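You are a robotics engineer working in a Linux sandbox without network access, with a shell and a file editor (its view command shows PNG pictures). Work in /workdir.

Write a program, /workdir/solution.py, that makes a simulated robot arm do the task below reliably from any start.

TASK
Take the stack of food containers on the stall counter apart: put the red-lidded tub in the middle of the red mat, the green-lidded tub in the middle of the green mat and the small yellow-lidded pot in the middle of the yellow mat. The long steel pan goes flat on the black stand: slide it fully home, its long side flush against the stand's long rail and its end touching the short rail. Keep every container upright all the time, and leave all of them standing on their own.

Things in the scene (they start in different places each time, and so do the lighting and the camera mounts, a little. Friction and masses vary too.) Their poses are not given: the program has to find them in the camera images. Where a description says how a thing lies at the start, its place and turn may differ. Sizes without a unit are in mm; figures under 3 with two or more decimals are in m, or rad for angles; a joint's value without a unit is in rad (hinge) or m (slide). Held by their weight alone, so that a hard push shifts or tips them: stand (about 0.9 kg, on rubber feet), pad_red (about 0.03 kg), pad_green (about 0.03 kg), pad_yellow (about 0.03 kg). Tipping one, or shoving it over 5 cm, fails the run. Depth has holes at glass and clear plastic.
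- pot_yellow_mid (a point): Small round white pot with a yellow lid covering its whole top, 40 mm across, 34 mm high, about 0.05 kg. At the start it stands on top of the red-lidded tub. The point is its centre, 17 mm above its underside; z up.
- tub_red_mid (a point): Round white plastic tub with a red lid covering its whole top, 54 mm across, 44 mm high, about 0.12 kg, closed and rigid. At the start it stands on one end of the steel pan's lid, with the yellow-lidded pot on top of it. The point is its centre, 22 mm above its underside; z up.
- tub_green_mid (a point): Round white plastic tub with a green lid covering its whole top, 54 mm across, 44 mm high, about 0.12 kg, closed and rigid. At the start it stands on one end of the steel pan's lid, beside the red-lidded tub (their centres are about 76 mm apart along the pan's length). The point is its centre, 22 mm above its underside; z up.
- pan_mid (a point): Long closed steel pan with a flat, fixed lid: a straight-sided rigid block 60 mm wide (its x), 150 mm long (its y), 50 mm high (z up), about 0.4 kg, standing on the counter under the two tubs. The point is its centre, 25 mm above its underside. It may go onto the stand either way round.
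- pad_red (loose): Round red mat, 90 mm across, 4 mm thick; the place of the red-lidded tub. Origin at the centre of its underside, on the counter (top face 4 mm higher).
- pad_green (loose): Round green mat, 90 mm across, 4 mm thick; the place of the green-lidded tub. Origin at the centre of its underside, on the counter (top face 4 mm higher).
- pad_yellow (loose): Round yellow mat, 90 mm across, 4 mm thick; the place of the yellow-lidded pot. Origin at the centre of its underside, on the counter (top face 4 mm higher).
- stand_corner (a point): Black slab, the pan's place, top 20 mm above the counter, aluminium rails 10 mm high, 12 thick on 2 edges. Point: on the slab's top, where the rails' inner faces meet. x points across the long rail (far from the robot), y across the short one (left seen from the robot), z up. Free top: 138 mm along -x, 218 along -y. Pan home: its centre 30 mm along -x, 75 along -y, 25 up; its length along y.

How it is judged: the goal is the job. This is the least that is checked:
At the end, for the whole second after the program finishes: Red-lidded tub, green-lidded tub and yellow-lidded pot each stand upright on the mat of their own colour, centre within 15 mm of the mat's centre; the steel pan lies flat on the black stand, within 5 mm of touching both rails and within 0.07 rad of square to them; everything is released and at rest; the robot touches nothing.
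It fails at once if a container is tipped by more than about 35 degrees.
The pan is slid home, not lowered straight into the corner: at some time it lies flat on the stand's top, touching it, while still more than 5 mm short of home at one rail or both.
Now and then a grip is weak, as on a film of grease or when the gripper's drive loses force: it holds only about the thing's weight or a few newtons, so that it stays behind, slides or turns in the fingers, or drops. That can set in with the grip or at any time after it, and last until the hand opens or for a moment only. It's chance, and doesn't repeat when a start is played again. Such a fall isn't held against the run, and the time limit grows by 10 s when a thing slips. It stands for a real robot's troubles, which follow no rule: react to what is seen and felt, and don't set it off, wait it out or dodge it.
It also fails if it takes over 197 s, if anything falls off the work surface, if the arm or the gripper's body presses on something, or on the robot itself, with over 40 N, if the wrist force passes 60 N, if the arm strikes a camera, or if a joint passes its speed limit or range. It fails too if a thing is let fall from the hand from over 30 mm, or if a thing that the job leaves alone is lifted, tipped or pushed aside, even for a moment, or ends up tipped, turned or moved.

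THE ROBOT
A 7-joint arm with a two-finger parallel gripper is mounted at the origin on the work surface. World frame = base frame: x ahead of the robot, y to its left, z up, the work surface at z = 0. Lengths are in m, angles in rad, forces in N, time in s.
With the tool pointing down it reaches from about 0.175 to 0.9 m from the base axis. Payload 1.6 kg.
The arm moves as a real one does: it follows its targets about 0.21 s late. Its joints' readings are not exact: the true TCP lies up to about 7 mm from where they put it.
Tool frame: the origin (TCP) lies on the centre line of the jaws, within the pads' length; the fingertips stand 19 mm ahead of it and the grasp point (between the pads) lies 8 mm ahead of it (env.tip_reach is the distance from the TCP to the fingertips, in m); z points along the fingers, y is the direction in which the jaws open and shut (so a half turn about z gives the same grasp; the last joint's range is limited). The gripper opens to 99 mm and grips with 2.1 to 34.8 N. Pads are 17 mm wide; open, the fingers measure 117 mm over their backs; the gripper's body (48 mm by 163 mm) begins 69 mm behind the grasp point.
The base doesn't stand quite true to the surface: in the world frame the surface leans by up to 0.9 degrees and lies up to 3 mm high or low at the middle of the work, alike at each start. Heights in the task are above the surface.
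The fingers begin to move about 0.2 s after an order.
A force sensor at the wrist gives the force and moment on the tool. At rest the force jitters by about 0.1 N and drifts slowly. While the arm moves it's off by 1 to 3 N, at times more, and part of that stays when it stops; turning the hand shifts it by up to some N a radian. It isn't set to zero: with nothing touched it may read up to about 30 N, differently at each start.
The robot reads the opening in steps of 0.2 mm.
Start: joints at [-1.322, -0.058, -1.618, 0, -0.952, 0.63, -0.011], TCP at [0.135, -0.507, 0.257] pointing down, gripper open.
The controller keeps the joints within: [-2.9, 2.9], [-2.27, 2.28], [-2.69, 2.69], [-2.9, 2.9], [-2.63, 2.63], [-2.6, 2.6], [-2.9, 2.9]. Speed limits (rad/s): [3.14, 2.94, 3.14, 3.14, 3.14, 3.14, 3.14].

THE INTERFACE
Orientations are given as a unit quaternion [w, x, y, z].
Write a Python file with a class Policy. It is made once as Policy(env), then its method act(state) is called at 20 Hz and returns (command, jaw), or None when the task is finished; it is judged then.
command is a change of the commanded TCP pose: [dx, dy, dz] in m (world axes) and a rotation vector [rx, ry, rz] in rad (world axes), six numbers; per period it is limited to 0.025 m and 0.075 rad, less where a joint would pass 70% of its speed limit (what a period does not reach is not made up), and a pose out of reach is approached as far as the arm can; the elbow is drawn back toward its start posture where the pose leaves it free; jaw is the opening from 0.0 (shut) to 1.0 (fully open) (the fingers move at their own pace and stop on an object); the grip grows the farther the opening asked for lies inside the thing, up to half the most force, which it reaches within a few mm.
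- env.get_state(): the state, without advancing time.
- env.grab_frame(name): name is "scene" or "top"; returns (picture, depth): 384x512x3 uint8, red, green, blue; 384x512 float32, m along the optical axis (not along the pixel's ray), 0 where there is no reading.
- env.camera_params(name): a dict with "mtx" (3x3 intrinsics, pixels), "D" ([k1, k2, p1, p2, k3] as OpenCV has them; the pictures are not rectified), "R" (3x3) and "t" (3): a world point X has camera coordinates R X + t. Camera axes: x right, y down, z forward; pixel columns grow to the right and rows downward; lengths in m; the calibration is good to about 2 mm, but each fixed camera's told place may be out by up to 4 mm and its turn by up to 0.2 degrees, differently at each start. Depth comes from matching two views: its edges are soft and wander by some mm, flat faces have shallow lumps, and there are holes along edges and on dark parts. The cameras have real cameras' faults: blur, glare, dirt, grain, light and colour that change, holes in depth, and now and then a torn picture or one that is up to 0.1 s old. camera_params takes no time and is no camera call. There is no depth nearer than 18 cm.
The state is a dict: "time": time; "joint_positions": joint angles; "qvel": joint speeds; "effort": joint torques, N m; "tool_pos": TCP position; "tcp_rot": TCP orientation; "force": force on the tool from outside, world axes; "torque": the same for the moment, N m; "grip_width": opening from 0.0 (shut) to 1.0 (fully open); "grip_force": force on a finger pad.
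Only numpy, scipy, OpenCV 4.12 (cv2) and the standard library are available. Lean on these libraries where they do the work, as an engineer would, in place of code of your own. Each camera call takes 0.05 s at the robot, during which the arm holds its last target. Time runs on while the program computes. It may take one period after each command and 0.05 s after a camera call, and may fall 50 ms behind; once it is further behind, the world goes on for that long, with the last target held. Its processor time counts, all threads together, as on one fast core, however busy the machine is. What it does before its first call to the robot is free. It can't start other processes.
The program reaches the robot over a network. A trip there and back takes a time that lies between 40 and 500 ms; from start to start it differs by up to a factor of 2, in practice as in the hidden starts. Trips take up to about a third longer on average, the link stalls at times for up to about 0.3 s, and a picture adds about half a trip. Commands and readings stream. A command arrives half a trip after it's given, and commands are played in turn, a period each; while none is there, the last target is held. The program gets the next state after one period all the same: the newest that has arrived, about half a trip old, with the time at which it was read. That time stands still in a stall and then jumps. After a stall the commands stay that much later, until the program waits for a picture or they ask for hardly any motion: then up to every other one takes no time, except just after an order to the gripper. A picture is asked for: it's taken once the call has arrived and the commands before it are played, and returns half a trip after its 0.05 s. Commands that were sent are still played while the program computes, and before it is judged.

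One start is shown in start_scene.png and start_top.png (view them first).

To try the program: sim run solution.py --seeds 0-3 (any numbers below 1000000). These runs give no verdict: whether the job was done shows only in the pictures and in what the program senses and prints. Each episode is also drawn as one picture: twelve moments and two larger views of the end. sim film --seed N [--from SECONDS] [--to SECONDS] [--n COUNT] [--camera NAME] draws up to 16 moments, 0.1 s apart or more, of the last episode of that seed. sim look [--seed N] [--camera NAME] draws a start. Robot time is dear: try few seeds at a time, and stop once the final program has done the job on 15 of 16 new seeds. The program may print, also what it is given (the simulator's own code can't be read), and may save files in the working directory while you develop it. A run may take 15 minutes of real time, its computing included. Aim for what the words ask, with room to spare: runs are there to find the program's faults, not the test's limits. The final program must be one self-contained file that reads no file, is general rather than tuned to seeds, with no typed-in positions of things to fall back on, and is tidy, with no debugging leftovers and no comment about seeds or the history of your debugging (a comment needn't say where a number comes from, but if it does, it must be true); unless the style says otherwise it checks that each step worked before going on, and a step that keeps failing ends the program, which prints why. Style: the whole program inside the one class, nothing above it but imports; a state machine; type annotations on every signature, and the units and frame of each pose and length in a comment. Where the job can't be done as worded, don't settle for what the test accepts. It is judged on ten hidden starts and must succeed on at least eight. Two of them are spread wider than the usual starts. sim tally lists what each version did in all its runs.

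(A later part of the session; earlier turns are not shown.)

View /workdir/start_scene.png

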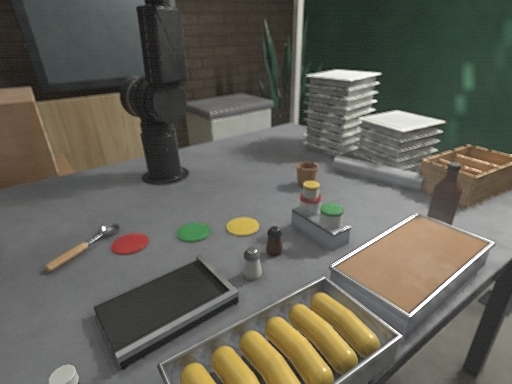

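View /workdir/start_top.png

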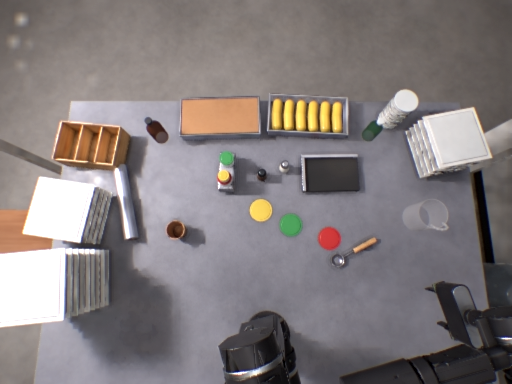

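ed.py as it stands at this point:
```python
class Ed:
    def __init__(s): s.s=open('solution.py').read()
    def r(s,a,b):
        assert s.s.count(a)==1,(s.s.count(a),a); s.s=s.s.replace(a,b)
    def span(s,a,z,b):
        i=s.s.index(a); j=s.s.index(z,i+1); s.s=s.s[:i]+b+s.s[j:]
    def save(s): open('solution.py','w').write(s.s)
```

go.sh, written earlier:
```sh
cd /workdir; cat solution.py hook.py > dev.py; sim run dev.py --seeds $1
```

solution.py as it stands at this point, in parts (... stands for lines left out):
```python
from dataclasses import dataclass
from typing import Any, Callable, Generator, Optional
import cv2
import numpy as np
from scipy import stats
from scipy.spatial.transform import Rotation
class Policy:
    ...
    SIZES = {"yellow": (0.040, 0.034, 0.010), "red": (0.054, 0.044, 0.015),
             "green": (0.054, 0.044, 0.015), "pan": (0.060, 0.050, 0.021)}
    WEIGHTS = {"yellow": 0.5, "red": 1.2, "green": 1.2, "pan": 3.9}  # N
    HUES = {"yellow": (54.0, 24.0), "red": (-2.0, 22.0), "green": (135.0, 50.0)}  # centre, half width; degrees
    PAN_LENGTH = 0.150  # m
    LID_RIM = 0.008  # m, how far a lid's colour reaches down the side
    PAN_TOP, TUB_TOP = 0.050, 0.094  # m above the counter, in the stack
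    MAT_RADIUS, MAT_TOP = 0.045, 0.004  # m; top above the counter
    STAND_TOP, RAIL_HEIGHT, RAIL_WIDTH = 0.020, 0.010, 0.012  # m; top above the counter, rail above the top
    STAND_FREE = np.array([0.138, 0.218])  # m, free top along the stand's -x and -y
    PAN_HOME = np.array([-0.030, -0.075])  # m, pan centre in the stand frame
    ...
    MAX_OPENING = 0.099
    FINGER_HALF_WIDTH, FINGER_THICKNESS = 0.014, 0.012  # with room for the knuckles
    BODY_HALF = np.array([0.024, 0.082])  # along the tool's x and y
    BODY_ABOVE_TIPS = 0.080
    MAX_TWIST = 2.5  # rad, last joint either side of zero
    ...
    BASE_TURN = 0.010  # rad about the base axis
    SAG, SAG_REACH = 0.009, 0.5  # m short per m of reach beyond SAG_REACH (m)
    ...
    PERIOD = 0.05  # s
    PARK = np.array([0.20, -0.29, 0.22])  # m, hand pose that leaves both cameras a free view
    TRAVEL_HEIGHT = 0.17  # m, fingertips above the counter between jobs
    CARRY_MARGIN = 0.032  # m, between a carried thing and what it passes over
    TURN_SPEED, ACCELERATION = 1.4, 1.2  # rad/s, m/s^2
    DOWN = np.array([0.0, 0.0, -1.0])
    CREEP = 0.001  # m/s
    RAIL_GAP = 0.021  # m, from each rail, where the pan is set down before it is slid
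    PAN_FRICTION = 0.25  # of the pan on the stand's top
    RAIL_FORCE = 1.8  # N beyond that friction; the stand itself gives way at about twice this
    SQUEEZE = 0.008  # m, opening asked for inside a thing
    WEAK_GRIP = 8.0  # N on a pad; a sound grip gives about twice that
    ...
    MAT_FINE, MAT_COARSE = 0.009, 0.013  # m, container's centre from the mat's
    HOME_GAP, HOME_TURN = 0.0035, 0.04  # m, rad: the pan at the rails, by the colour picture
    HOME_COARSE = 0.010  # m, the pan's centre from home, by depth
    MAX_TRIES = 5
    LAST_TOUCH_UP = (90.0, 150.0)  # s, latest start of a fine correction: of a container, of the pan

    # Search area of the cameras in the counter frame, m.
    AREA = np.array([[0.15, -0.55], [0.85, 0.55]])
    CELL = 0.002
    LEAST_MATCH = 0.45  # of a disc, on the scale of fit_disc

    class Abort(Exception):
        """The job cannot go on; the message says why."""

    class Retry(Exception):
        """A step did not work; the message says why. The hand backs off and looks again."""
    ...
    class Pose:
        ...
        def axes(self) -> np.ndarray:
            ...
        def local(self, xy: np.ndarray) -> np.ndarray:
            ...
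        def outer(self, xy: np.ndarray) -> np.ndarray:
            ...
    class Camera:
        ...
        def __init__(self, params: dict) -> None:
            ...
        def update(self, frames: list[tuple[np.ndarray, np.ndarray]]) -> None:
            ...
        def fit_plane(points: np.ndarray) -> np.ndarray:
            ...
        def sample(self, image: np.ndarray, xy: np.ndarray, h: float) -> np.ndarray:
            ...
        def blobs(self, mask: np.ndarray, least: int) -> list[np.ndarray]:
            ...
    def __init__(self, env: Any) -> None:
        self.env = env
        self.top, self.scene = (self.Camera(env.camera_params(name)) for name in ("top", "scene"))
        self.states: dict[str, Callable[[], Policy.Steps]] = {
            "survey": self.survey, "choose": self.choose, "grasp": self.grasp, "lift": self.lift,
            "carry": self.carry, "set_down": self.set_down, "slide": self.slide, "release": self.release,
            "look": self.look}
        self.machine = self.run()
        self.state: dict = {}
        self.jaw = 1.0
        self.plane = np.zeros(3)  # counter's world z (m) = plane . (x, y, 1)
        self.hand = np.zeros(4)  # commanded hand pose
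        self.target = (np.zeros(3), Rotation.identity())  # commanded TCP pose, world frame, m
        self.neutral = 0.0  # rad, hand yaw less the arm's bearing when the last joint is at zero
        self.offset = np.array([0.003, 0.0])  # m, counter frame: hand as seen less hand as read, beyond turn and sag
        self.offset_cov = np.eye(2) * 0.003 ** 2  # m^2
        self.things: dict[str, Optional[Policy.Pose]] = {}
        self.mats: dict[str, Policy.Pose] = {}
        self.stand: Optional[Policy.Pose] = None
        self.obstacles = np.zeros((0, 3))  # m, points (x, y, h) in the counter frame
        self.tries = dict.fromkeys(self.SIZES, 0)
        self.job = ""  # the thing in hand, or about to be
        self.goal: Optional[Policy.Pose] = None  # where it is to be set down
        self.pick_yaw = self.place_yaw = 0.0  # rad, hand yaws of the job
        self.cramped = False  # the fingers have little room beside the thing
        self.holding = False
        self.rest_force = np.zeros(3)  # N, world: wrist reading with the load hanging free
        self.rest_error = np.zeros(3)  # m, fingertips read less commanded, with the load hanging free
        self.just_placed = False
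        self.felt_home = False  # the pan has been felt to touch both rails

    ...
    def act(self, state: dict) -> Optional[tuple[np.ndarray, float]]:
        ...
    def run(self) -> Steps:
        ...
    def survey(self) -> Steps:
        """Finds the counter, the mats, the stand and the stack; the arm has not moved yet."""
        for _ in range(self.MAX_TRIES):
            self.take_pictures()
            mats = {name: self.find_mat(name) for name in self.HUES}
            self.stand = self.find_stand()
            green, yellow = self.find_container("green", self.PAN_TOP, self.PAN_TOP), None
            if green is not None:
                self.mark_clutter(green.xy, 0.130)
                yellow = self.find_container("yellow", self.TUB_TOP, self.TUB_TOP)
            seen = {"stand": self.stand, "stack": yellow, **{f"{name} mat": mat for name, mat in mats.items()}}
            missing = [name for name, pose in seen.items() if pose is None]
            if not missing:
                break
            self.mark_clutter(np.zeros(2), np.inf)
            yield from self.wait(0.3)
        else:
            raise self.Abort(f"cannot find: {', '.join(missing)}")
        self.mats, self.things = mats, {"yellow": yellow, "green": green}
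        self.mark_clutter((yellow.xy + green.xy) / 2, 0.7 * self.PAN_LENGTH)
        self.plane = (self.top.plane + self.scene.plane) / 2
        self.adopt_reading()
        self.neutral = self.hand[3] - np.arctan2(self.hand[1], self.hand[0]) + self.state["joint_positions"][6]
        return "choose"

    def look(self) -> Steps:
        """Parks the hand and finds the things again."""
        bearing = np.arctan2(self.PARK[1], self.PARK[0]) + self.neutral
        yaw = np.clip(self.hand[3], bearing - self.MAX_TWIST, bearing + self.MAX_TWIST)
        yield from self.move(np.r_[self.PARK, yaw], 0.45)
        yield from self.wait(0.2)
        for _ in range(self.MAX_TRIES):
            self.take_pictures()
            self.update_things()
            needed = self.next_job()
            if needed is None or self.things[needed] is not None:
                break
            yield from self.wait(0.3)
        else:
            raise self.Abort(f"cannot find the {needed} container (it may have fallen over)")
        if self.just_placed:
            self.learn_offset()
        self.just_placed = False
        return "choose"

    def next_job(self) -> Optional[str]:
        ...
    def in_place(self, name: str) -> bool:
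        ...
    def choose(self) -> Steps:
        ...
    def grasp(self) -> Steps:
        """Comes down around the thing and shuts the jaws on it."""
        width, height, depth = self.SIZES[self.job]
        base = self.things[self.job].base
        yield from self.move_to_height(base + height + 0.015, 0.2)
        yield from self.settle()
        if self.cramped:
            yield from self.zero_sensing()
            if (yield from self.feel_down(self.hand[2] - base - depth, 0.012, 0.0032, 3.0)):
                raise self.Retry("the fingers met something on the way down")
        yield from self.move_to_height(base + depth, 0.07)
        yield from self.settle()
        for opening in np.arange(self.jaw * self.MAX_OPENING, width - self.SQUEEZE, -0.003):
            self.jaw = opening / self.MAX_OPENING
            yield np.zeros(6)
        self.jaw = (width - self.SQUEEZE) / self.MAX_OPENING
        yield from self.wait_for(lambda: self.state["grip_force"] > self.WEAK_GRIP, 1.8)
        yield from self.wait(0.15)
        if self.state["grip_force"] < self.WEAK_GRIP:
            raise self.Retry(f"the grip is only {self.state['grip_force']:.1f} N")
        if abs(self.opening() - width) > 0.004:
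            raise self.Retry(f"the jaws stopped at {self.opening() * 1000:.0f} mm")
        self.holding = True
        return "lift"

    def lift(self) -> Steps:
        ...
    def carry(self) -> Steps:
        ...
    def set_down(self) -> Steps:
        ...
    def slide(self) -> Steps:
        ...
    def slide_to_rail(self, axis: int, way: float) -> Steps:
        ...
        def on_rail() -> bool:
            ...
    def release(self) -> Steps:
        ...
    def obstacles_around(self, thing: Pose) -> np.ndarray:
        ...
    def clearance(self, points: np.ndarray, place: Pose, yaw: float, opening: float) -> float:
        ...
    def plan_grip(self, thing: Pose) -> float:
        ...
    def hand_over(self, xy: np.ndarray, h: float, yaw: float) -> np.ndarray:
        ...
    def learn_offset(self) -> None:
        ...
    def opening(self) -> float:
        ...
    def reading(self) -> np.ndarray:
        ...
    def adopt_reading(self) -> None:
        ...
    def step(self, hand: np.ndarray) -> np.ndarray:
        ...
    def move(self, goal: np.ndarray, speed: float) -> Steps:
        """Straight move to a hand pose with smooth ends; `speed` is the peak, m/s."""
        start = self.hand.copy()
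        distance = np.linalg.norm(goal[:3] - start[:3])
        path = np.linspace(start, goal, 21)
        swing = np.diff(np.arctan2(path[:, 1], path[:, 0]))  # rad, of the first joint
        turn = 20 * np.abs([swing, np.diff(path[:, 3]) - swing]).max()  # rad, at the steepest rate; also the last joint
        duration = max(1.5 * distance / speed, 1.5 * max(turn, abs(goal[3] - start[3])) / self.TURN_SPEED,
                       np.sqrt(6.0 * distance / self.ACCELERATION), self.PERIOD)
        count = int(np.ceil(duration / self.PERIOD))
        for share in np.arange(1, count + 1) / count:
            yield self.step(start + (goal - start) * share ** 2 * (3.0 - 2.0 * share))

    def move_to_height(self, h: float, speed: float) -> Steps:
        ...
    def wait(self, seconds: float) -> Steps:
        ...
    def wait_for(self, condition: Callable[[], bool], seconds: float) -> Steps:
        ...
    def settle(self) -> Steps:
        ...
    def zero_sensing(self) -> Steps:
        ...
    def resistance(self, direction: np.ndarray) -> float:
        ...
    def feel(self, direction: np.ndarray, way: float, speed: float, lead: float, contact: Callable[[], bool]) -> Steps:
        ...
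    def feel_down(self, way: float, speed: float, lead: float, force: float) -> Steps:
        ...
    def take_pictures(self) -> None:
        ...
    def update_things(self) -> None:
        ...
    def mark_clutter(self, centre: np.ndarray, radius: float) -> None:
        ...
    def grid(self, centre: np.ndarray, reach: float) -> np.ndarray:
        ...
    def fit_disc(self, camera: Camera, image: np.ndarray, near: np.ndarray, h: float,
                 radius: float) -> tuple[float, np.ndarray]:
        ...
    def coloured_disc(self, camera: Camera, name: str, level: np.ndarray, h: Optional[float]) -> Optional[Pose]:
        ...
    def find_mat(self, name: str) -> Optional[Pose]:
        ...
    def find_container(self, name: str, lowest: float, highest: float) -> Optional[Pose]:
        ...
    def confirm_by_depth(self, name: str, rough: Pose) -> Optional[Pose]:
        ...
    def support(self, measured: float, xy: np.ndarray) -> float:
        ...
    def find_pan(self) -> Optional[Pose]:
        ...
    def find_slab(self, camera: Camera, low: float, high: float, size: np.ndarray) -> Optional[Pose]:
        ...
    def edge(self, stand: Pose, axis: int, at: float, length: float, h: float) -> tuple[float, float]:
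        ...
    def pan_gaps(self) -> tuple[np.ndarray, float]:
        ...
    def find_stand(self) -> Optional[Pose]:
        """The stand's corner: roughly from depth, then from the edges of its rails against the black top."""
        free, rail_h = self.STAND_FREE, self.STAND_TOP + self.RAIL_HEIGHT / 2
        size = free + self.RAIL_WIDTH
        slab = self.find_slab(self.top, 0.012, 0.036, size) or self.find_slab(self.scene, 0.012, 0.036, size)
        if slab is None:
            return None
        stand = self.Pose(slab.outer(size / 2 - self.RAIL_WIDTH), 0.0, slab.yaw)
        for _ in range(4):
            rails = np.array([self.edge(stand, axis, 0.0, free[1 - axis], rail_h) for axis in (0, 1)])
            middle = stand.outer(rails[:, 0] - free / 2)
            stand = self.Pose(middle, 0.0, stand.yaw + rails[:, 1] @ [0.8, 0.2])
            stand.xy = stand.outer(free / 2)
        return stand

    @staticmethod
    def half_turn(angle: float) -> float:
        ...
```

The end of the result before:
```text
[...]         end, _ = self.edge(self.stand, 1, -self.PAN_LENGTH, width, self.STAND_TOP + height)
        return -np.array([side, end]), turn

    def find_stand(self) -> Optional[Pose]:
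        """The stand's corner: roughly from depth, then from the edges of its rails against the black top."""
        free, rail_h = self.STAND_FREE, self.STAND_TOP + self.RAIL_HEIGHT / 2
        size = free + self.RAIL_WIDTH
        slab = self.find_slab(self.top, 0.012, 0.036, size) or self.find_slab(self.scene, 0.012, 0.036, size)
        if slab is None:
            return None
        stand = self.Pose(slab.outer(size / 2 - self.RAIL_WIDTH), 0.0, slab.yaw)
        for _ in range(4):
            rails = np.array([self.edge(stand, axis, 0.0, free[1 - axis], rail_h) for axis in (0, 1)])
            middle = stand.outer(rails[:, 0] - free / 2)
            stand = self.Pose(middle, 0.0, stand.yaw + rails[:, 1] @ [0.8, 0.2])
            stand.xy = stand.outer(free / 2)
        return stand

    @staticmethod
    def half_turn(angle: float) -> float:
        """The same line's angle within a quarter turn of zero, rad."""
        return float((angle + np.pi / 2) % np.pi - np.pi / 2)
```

```bash
cd /workdir; python3 - <<'E'
from ed import Ed
e=Ed()
e.r("""np.inf)
            yield from self.wait(0.3)""","""np.inf)
            yield np.zeros(6)""")
e.span("        path = np.linspace(start, goal, 21)","        count = int(",'''        path = np.linspace(start, goal, 21)
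        swing, turn = np.diff(np.arctan2(path[:, 1], path[:, 0])), np.diff(path[:, 3])  # rad
        steepest = len(swing) * np.abs([swing, turn, turn - swing]).max()  # rad: first joint, hand, last joint
        duration = max(1.5 * distance / speed, 1.5 * steepest / self.TURN_SPEED,
                       np.sqrt(6.0 * distance / self.ACCELERATION), self.PERIOD)
''')
e.r("""        stand = self.Pose(slab.outer(size / 2 - self.RAIL_WIDTH), 0.0, slab.yaw)
""","""        stand = rough = self.Pose(slab.outer(size / 2 - self.RAIL_WIDTH), 0.0, slab.yaw)
""")
e.r("""            stand.xy = stand.outer(free / 2)
        return stand
""","""            stand.xy = stand.outer(free / 2)
        agrees = np.linalg.norm(stand.xy - rough.xy) < 0.020 and abs(stand.yaw - rough.yaw) < 0.15
        return stand if agrees else rough
""")
e.r("        self.jaw = 1.0\n","        self.jaw = 1.0  # commanded opening, as a share of MAX_OPENING\n")
e.r("    CELL = 0.002\n","    CELL = 0.002  # grid step for matching discs\n")
e.save()
E
sed -n 278,530p solution.py; awk 'length>120' solution.py
```

```bash
cd /workdir; bash go.sh 21-28 | grep -v "choose .* open \(80\|94\|99\) *$" | sed 's/ p:\[[^]]*\]@3[0-9] yaw [-0-9.]*//'
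```

```text
        gaps, turn = self.pan_gaps()
        gaps = np.minimum(gaps, short + self.HOME_COARSE / 2)  # a gap counts unless depth rules it out
        return not fine or (gaps.max() < self.HOME_GAP and abs(turn) < self.HOME_TURN)

    def choose(self) -> Steps:
        """Plans the next job and brings the open hand above the thing."""
        job = self.next_job()
        if job is None:
            return "done"
        self.job = job
        self.tries[job] += 1
        if self.tries[job] > self.MAX_TRIES:
            raise self.Abort(f"the {job} container is still not in its place after {self.MAX_TRIES} tries")
        thing = self.things[job]
        if job == "pan":
            self.felt_home = False
            self.goal = self.Pose(self.stand.outer(self.PAN_HOME - self.RAIL_GAP), self.STAND_TOP, self.stand.yaw)
        else:
            self.goal = self.Pose(self.mats[job].xy, self.MAT_TOP)
        opening = self.plan_grip(thing)
        self.jaw = opening / self.MAX_OPENING
        yield from self.move(self.hand_over(thing.xy, self.TRAVEL_HEIGHT, self.pick_yaw), 0.45)
        return "grasp"

    def grasp(self) -> Steps:
        """Comes down around the thing and shuts the jaws on it."""
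        width, height, depth = self.SIZES[self.job]
        base = self.things[self.job].base
        yield from self.move_to_height(base + height + 0.015, 0.2)
        yield from self.settle()
        if self.cramped:
            yield from self.zero_sensing()
            if (yield from self.feel_down(self.hand[2] - base - depth, 0.012, 0.0032, 3.0)):
                raise self.Retry("the fingers met something on the way down")
        yield from self.move_to_height(base + depth, 0.07)
        yield from self.settle()
        for opening in np.arange(self.jaw * self.MAX_OPENING, width - self.SQUEEZE, -0.003):
            self.jaw = opening / self.MAX_OPENING
            yield np.zeros(6)
        self.jaw = (width - self.SQUEEZE) / self.MAX_OPENING
        yield from self.wait_for(lambda: self.state["grip_force"] > self.WEAK_GRIP, 1.8)
        yield from self.wait(0.15)
        if self.state["grip_force"] < self.WEAK_GRIP:
            raise self.Retry(f"the grip is only {self.state['grip_force']:.1f} N")
        if abs(self.opening() - width) > 0.004:
            raise self.Retry(f"the jaws stopped at {self.opening() * 1000:.0f} mm")
        self.holding = True
        return "lift"

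    def lift(self) -> Steps:
        """Lifts the thing clear of everything on its way."""
        thing = self.things[self.job]
        width, _, depth = self.SIZES[self.job]
        reach = (self.PAN_LENGTH if self.job == "pan" else width) / 2 + 0.045
        points = self.obstacles_around(thing)
        way = self.goal.xy - thing.xy
        share = np.clip((points[:, :2] - thing.xy) @ way / max(way @ way, 1e-9), 0.0, 1.0)
        aside = np.linalg.norm(points[:, :2] - thing.xy - share[:, None] * way, axis=1)
        tallest = points[aside < reach, 2].max(initial=max(thing.base, self.goal.base))
        yield from self.move_to_height(tallest + self.CARRY_MARGIN + depth, 0.10)
        yield from self.settle()
        if self.state["grip_force"] < self.WEAK_GRIP:
            self.goal, self.place_yaw = thing, self.pick_yaw
        return "carry"

    def carry(self) -> Steps:
        """Takes the thing to just above its place."""
        yield from self.move(self.hand_over(self.goal.xy, self.hand[2], self.place_yaw), 0.25)
        yield from self.wait(0.1)
        yield from self.move_to_height(self.goal.base + self.SIZES[self.job][1] + 0.003, 0.15)
        yield from self.settle()
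        return "set_down"

    def set_down(self) -> Steps:
        """Lowers the thing until it is felt to stand; feels all the way, as it may have slid down the pads."""
        yield from self.zero_sensing()
        way = self.hand[2] - self.goal.base - self.SIZES[self.job][2]
        firm = self.WEIGHTS[self.job] + 1.5  # N
        if not ((yield from self.feel_down(way - 0.002, 0.012, 0.0032, firm + 1.0))
                or (yield from self.feel_down(0.015, 0.005, 0.0015, firm))):
            raise self.Retry("nothing felt under it")
        if self.goal is self.things[self.job]:
            raise self.Retry("put back, as the grip had weakened")
        if self.job == "pan":
            return "slide"
        self.just_placed = True
        return "release"

    def slide(self) -> Steps:
        """Slides the pan along the stand's top to the long rail, then along that to the short one."""
        yield from self.wait(0.5)
        for axis in (0, 1):
            yield from self.slide_to_rail(axis, self.RAIL_GAP + 0.016)
        self.holding = False  # between loose jaws the pan can turn flush as one finger pushes it
        self.jaw = (self.SIZES["pan"][0] + 0.003) / self.MAX_OPENING
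        yield from self.wait_for(lambda: self.opening() > self.SIZES["pan"][0] + 0.002, 1.5)
        yield from self.slide_to_rail(0, 0.014)
        self.felt_home = True
        return "release"

    def slide_to_rail(self, axis: int, way: float) -> Steps:
        """Pushes along the stand's x (0) or y (1), for up to `way` (m), until the rail there is felt."""
        angle = self.stand.yaw - self.BASE_TURN + axis * np.pi / 2
        direction = np.array([np.cos(angle), np.sin(angle), 0.0])

        def on_rail() -> bool:
            return self.resistance(direction) - self.PAN_FRICTION * self.resistance(self.DOWN) > self.RAIL_FORCE

        if not (yield from self.feel(direction, way, 0.006, 0.0035, on_rail)):
            raise self.Retry(f"the {('long', 'short')[axis]} rail was not felt")
        yield from self.wait_for(lambda: not on_rail(), 1.2)

    def release(self) -> Steps:
        """Lets go and rises straight up."""
        self.holding = False
        opening = self.SIZES[self.job][0] + 0.024
        self.jaw = opening / self.MAX_OPENING
        if not (yield from self.wait_for(lambda: self.opening() > opening - 0.006, 3.0)):
            raise self.Abort("the jaws do not open")
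        yield from self.move_to_height(max(self.hand[2], self.TRAVEL_HEIGHT), 0.2)
        return "look"

    # ------------------------------------------------------------------ planning

    def obstacles_around(self, thing: Pose) -> np.ndarray:
        """Obstacle points (m, counter frame) without those of the thing of the job, which stands at `thing`."""
        width, height, _ = self.SIZES[self.job]
        eye, points = self.top.origin, self.obstacles
        sighted = eye[:2] + (points[:, :2] - eye[:2]) * (eye[2] - thing.base - height) / (eye[2] - points[:, 2:])
        local = np.abs([thing.local(points[:, :2]), thing.local(sighted)])  # soft edges trail along the line of sight
        if self.job == "pan":
            own = np.all(local < np.array([width, self.PAN_LENGTH]) / 2 + 0.014, axis=2)
        else:
            own = np.linalg.norm(local, axis=2) < width / 2 + 0.012
        return points[~own.any(axis=0)]

    def clearance(self, points: np.ndarray, place: Pose, yaw: float, opening: float) -> float:
        """Least distance (m) from obstacle points to the hand when it is down around the thing at `place`."""
        tips = place.base + self.SIZES[self.job][2]
        points = points[(points[:, 2] > tips - 0.006) & (np.linalg.norm(points[:, :2] - place.xy, axis=1) < 0.15)]
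        local = np.abs(self.Pose(place.xy, 0.0, yaw).local(points[:, :2]))
        half = np.array([self.FINGER_HALF_WIDTH, self.FINGER_THICKNESS / 2])
        finger = np.linalg.norm(np.maximum(np.abs(local - [0.0, opening / 2 + half[1]]) - half, 0.0), axis=1)
        below = tips + self.BODY_ABOVE_TIPS - points[:, 2]
        body = np.linalg.norm(np.maximum(np.c_[local - self.BODY_HALF, below], 0.0), axis=1)
        return float(np.minimum(finger, body).min(initial=1.0))

    def plan_grip(self, thing: Pose) -> float:
        """Sets the yaws for taking and placing: room for the hand first, then little turning.

        Returns the opening to come down with, m.
        """
        width = self.SIZES[self.job][0]
        points = self.obstacles_around(thing)
        opening = min(width + 0.040, self.MAX_OPENING)
        options = []
        for place, gap in ((thing, opening), (self.goal, width + 0.024)):
            bearing = np.arctan2(place.xy[1], place.xy[0]) + self.neutral
            if self.job == "pan":
                yaws = bearing + self.half_turn(place.yaw + np.pi / 2 - bearing) + np.pi * np.arange(-1, 2)
            else:
                yaws = np.radians(np.arange(-400, 400, 10))
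            yaws = yaws[np.abs(yaws - bearing) < self.MAX_TWIST]
            room = np.array([self.clearance(points, place, yaw, gap) for yaw in yaws])
            options.append((yaws, 150.0 * np.maximum(0.030 - room, 0.0) + 0.1 * np.abs(yaws - bearing)))
        (picks, pick_cost), (places, place_cost) = options
        cost = ((pick_cost + 0.1 * np.abs(picks - self.hand[3]))[:, None] + place_cost
                + 0.5 * np.abs(picks[:, None] - places))
        i, j = np.unravel_index(cost.argmin(), cost.shape)
        self.pick_yaw, self.place_yaw = float(picks[i]), float(places[j])
        while opening > width + 0.020 and self.clearance(points, thing, self.pick_yaw, opening) < (opening - width) / 2:
            opening -= 0.002
        self.cramped = self.clearance(points, thing, self.pick_yaw, opening) < 0.006
        return opening

    def hand_over(self, xy: np.ndarray, h: float, yaw: float) -> np.ndarray:
        """The hand pose to command so that the true hand comes to xy, h (m) and yaw (rad) in the counter frame."""
        turned = self.BASE_TURN * np.array([-xy[1], xy[0]])
        short = self.SAG * xy * (1.0 - self.SAG_REACH / np.linalg.norm(xy))
        return np.r_[xy - turned + short - self.offset, h, yaw - self.BASE_TURN]

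    def learn_offset(self) -> None:
        """Kalman update of the camera-to-arm offset from where the last container came to stand.

        The jaws centre a container across them; along the pads it keeps the error it was taken with.
        """
        seen = self.things[self.job]
        if seen is None or np.linalg.norm(seen.xy - self.goal.xy) > 0.022:
            return
        taken, placed = (np.array([np.cos(yaw), np.sin(yaw)]) for yaw in (self.pick_yaw, self.place_yaw))
        model = np.eye(2) - np.outer(placed, taken)
        self.offset_cov = self.offset_cov + np.eye(2) * 0.001 ** 2
        gain = self.offset_cov @ model.T @ np.linalg.inv(model @ self.offset_cov @ model.T + np.eye(2) * 0.003 ** 2)
        self.offset = self.offset + gain @ (seen.xy - self.goal.xy)
        self.offset_cov = (np.eye(2) - gain @ model) @ self.offset_cov

    # ------------------------------------------------------------------ motion

    def opening(self) -> float:
        """Measured opening of the jaws, m."""
        return self.state["grip_width"] * self.MAX_OPENING

    def reading(self) -> np.ndarray:
        """Measured position of the fingertips, (x, y, h) in m."""
        rotation = Rotation.from_quat(self.state["tcp_rot"], scalar_first=True)
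        x, y, z = self.state["tool_pos"] + rotation.apply([0.0, 0.0, self.env.tip_reach])
        return np.array([x, y, z - self.plane @ [x, y, 1.0]])

    def adopt_reading(self) -> None:
        """Takes the measured pose of the resting arm as the commanded one."""
        rotation = Rotation.from_quat(self.state["tcp_rot"], scalar_first=True)
        self.target = (np.array(self.state["tool_pos"]), rotation)
        axis = rotation.apply([1.0, 0.0, 0.0])
        turn = (np.arctan2(axis[1], axis[0]) - self.hand[3] + np.pi) % (2 * np.pi) - np.pi
        self.hand = np.r_[self.reading(), self.hand[3] + turn]

    def step(self, hand: np.ndarray) -> np.ndarray:
        """The command that takes the hand to a pose, fingers at right angles to the counter."""
        if self.holding and self.opening() < self.jaw * self.MAX_OPENING + 0.002 and self.state["grip_force"] < 0.5:
            raise self.Retry("it slipped out of the hand")
        lean = Rotation.from_rotvec([self.plane[1], -self.plane[0], 0.0])
        rotation = lean * Rotation.from_euler("xz", [np.pi, hand[3]])
        tips = np.r_[hand[:2], self.plane @ [hand[0], hand[1], 1.0] + hand[2]]
        position = tips - rotation.apply([0.0, 0.0, self.env.tip_reach])
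        command = np.r_[position - self.target[0], (rotation * self.target[1].inv()).as_rotvec()]
        self.hand, self.target = np.array(hand), (position, rotation)
        return command

    def move(self, goal: np.ndarray, speed: float) -> Steps:
        """Straight move to a hand pose with smooth ends; `speed` is the peak, m/s."""
        start = self.hand.copy()
        distance = np.linalg.norm(goal[:3] - start[:3])
        path = np.linspace(start, goal, 21)
        swing, turn = np.diff(np.arctan2(path[:, 1], path[:, 0])), np.diff(path[:, 3])  # rad
        steepest = len(swing) * np.abs([swing, turn, turn - swing]).max()  # rad: first joint, hand, last joint
        duration = max(1.5 * distance / speed, 1.5 * steepest / self.TURN_SPEED,
                       np.sqrt(6.0 * distance / self.ACCELERATION), self.PERIOD)
        count = int(np.ceil(duration / self.PERIOD))
        for share in np.arange(1, count + 1) / count:
            yield self.step(start + (goal - start) * share ** 2 * (3.0 - 2.0 * share))

    def move_to_height(self, h: float, speed: float) -> Steps:
        """Vertical move of the fingertips to h above the counter (m) at a peak speed in m/s."""
        yield from self.move(np.r_[self.hand[:2], h, self.hand[3]], speed)

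    def wait(self, seconds: float) -> Steps:
        for _ in range(round(seconds / self.PERIOD)):
            yield self.step(self.hand)

    def wait_for(self, condition: Callable[[], bool], seconds: float) -> Steps:
        """Holds still until the condition is met; returns whether it was in time."""
        for _ in range(round(seconds / self.PERIOD)):
            if condition():
```

```text
seed 21: ran (102.47 s, 0.92 s of it while the program computed)
  peaks (forces smoothed over 0.04 s; joint_speed as a share of its limit): {'wrist_N': 16.02, 'joint_speed': 0.4}
  printed:
    ID 1698111
    1.5 survey y:[164.7 317.3]@94 g:[223.4 153.6]@50 off [3. 0.]
    19.9 set_down w 39.6 gf 17.4 dh -8.8
    24.8 look y:[ 6.1 -0.7]@4 g:[225.1 151.3]@50 r:[126.  174.3]@50 off [5.3 1.3]
    46.1 look y:[3.5 0.4]@4 g:[221.9 153.3]@50 r:[4.9 1.4]@4 p:[-26.2 351.6]@0 yaw -0.101 off [7.4 1.1]
    66.8 look y:[5.2 0.1]@4 g:[-0.3  3.4]@4 r:[3.3 2.2]@4 p:[-28.4 348.3]@0 yaw -0.142 off [7.  2.9]
    96.0 slide [-1.8  1.6]
    101.0 look y:[4.7 0.4]@4 g:[-2.3  4.4]@4 r:[3.4 2.2]@4 p:[0.6 0.8]@20 yaw -0.046 off [7.  2.9]
       gaps [-1.9 -2.5] -0.006
    Done after 101.0 s
seed 22: ran (105.85 s, 0.88 s of it while the program computed)
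  peaks (forces smoothed over 0.04 s; joint_speed as a share of its limit): {'wrist_N': 13.35, 'joint_speed': 0.42}
  printed:
    ID 1654701
    1.7 survey y:[ 28.3 187.7]@94 g:[-22.8 226.5]@50 off [3. 0.]
    16.7 set_down w 39.4 gf 17.4 dh 3.1
    21.8 look y:[3.2 0.3]@4 g:[-23.6 226. ]@50 r:[ 30.  394.5]@50 off [ 3.  -0.2]
    45.3 look y:[1.6 1.5]@4 g:[-23.  226.2]@50 r:[-1.5 -2.5]@4 p:[-141.8  467.6]@0 yaw 0.508 off [ 1.7 -0.8]
    65.8 look y:[ 2.7 -0.9]@4 g:[ 1.3 -0. ]@4 r:[-0.9 -1.8]@4 p:[-144.3  466.5]@0 yaw 0.463 off [ 1.7 -0.7]
    99.5 slide [5.2 5.5]
    104.4 look y:[2.3 1.6]@4 g:[ 1.4 -0.5]@4 r:[-1.9 -1. ]@4 p:[0.5 0.6]@20 yaw -0.024 off [ 1.7 -0.7]
       gaps [-0.8 -4. ] -0.000
    Done after 104.4 s
seed 23: ran (103.65 s, 1.01 s of it while the program computed)
  peaks (forces smoothed over 0.04 s; joint_speed as a share of its limit): {'wrist_N': 14.99, 'joint_speed': 0.42}
  printed:
    ID 1690445
    1.6 survey y:[171.2 122.5]@94 g:[ 127.3 -117.4]@50 off [3. 0.]
    21.3 look y:[-0.5 -0.8]@4 g:[ 128.6 -118.3]@50 r:[ 166.7 -355. ]@50 off [ 2.7 -0.4]
    44.8 look y:[-1.6  0.8]@4 g:[ 128.2 -117.7]@50 r:[ 3.9 -0.4]@4 p:[ -27.6 -360.4]@0 yaw -0.012 off [ 4.5 -0.6]
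    64.2 look y:[-1.2 -0. ]@4 g:[-0.1 -2. ]@4 r:[4.1 0.2]@4 p:[ -28.7 -359. ]@0 yaw -0.024 off [ 4.5 -1.5]
    96.6 slide [-1.7 -2.2]
    102.2 look y:[-2.7  0.6]@4 g:[-1.5 -3.3]@4 r:[ 4.2 -0.5]@4 p:[ 0.9 -0.5]@20 yaw -0.005 off [ 4.5 -1.5]
       gaps [-0.2 -1.4] 0.004
    Done after 102.2 s
seed 24: ran (121.15 s, 0.85 s of it while the program computed)
  peaks (forces smoothed over 0.04 s; joint_speed as a share of its limit): {'wrist_N': 18.64, 'joint_speed': 0.38}
  printed:
    ID 1755314
    2.6 survey y:[ 165.5 -110.8]@94 g:[  13.7 -172.4]@50 off [3. 0.]
    24.4 look y:[ 1.2 -2.9]@4 g:[  14.2 -173.4]@50 r:[  91.8 -390.8]@50 off [ 2.5 -0.9]
    51.1 look y:[ 1.2 -2.2]@4 g:[  13.6 -172.4]@50 r:[-0.3 -1.9]@4 p:[ -36.4 -578. ]@20 yaw 0.851 off [ 1.9 -1.1]
    74.4 look y:[ 2.3 -1.4]@4 g:[3.  1.5]@4 r:[ 0.1 -1.7]@4 p:[ -35.8 -580.5]@0 yaw 0.851 off [ 2.2 -0.2]
    93.4 set_down w 59.9 gf 17.4 dh 4.6
    112.2 slide [ 4.3 -2.3]
    119.6 look y:[ 0.7 -0.3]@4 g:[2.9 0.9]@4 r:[ 1.4 -1.9]@4 p:[ 1.9 -3.5]@20 yaw -0.001 off [ 2.2 -0.2]
       gaps [-2.6 -0.5] -0.019
    Done after 119.6 s
seed 25: ran (109.3 s, 0.8 s of it while the program computed)
  peaks (forces smoothed over 0.04 s; joint_speed as a share of its limit): {'wrist_N': 14.81, 'joint_speed': 0.41}
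  printed:
    ID 1716110
    1.4 survey y:[115.7 270.9]@94 g:[155.8 579.2]@50 off [3. 0.]
    19.8 set_down w 39.6 gf 11.9 dh -8.5
    24.9 look y:[ 0.5 -0.8]@4 g:[155.5 580.7]@50 r:[181.4 139.9]@50 off [ 4.1 -6.5]
    47.6 look y:[ 2.2 -0.1]@4 g:[156.  580.2]@50 r:[-0.1  5. ]@4 p:[ -9.4 456.1]@0 yaw 0.719 off [ 5.5 -4.8]
    71.0 look y:[2.4 1.1]@4 g:[2.8 0.6]@4 r:[0.2 5. ]@4 p:[ -8.6 453.6]@0 yaw 0.767 off [ 5.8 -4.4]
    103.1 slide [5.3 3.2]
    107.8 look y:[ 3.4 -1.6]@4 g:[2.9 0.1]@4 r:[1.  4.9]@4 p:[-0.6  0.3]@20 yaw 0.017 off [ 5.8 -4.4]
       gaps [-0.4 -3.4] 0.004
    Done after 107.8 s
seed 26: ran (105.28 s, 0.62 s of it while the program computed)
  peaks (forces smoothed over 0.04 s; joint_speed as a share of its limit): {'wrist_N': 18.4, 'joint_speed': 0.38}
  printed:
    ID 1720705
    1.9 survey y:[  71.4 -323.6]@94 g:[216.2  32.4]@50 off [3. 0.]
    23.6 look y:[ 0.7 -1.5]@4 g:[214.9  34.6]@50 r:[ 148.7 -174.4]@50 off [ 2.9 -0. ]
    45.9 look y:[ 0.1 -2.9]@4 g:[215.4  33.5]@50 r:[-2.7  4.3]@4 p:[  27.1 -560.3]@0 yaw -0.323 off [1.7 0.3]
    66.5 look y:[-1.1 -0.3]@4 g:[-3.4  2.1]@4 r:[-2.5  5.1]@4 p:[  23.4 -562.5]@0 yaw -0.287 off [0.7 0.2]
    97.6 slide [-1.8 -7.3]
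    103.8 look y:[ 0.1 -0.6]@4 g:[-4.3  0.7]@4 r:[-3.5  4.9]@4 p:[1.9 1.5]@20 yaw 0.042 off [0.7 0.2]
       gaps [-1.4 -1.4] 0.004
    Done after 103.8 s
seed 27: ran (102.67 s, 0.86 s of it while the program computed)
  peaks (forces smoothed over 0.04 s; joint_speed as a share of its limit): {'wrist_N': 15.72, 'joint_speed': 0.39}
  printed:
    ID 1707830
    1.8 survey y:[ 158.8 -270.9]@94 g:[  44.4 -389.6]@50 off [3. 0.]
    22.2 look y:[2.7 0.7]@4 g:[  45.9 -389.7]@50 r:[126.5 -36.3]@50 off [4.  0.9]
    42.9 look y:[ 2.6 -0.6]@4 g:[  43.3 -391.2]@50 r:[ 0.4 -1.9]@4 p:[  80.1 -630.8]@0 yaw -0.067 off [3.8 0.8]
    64.6 look y:[2.4 1.4]@4 g:[-0.5 -0.5]@4 r:[-0.   0.6]@4 p:[  80.  -626.7]@0 yaw -0.098 off [3.8 0.5]
    95.1 slide [-2.8 -5.9]
    101.2 look y:[0.8 0.2]@4 g:[-0.5 -2. ]@4 r:[ 1.2 -1.4]@4 p:[-0.5  1.5]@20 yaw 0.060 off [3.8 0.5]
       gaps [ 0.2 -0.5] -0.000
    Done after 101.2 s
seed 28: ran (128.11 s, 0.74 s of it while the program computed)
  peaks (forces smoothed over 0.04 s; joint_speed as a share of its limit): {'wrist_N': 14.85, 'joint_speed': 0.4}
  printed:
    ID 1705155
    1.8 survey y:[218.5 600.1]@94 g:[ 87.1 326.6]@50 off [3. 0.]
    26.4 look y:[-1.2 -0.5]@4 g:[ 87.6 327.5]@50 r:[ 49.7 300.5]@50 off [ 3.  -0.1]
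    50.2 look y:[-1.3  0.9]@4 g:[ 86.7 327.2]@50 r:[-2.5  1.5]@4 p:[-12.1 517.9]@20 yaw -0.838 off [1.7 0.4]
    73.6 look y:[-2.2 -0.8]@4 g:[-2.   0.8]@4 r:[-3.1  2.3]@4 p:[-10.5 520.6]@0 yaw -0.828 off [1.4 0.9]
    81.6 s, lift (pan): it slipped out of the hand
    87.5 look y:[-0.5  1.2]@4 g:[-2.8  0.9]@4 r:[-2.8  1.3]@4 p:[-12.1 521.8]@0 yaw -0.835 off [1.4 0.9]
    121.2 slide [2.8 2.4]
    126.6 look y:[-1.4  1.2]@4 g:[-1.2  1.4]@4 r:[-1.5  1. ]@4 p:[4.1 2.8]@20 yaw 0.001 off [1.4 0.9]
       gaps [-4.  -3.1] -0.003
    Done after 126.6 s
seed 21 drawn, picture: /workdir/pics/film_44_21.png
seed 22 drawn, picture: /workdir/pics/film_44_22.png
seed 23 drawn, picture: /workdir/pics/film_44_23.png
seed 24 drawn, picture: /workdir/pics/film_44_24.png
seed 25 drawn, picture: /workdir/pics/film_44_25.png
seed 26 drawn, picture: /workdir/pics/film_44_26.png
seed 27 drawn, picture: /workdir/pics/film_44_27.png
seed 28 drawn, picture: /workdir/pics/film_44_28.png
8 run
```

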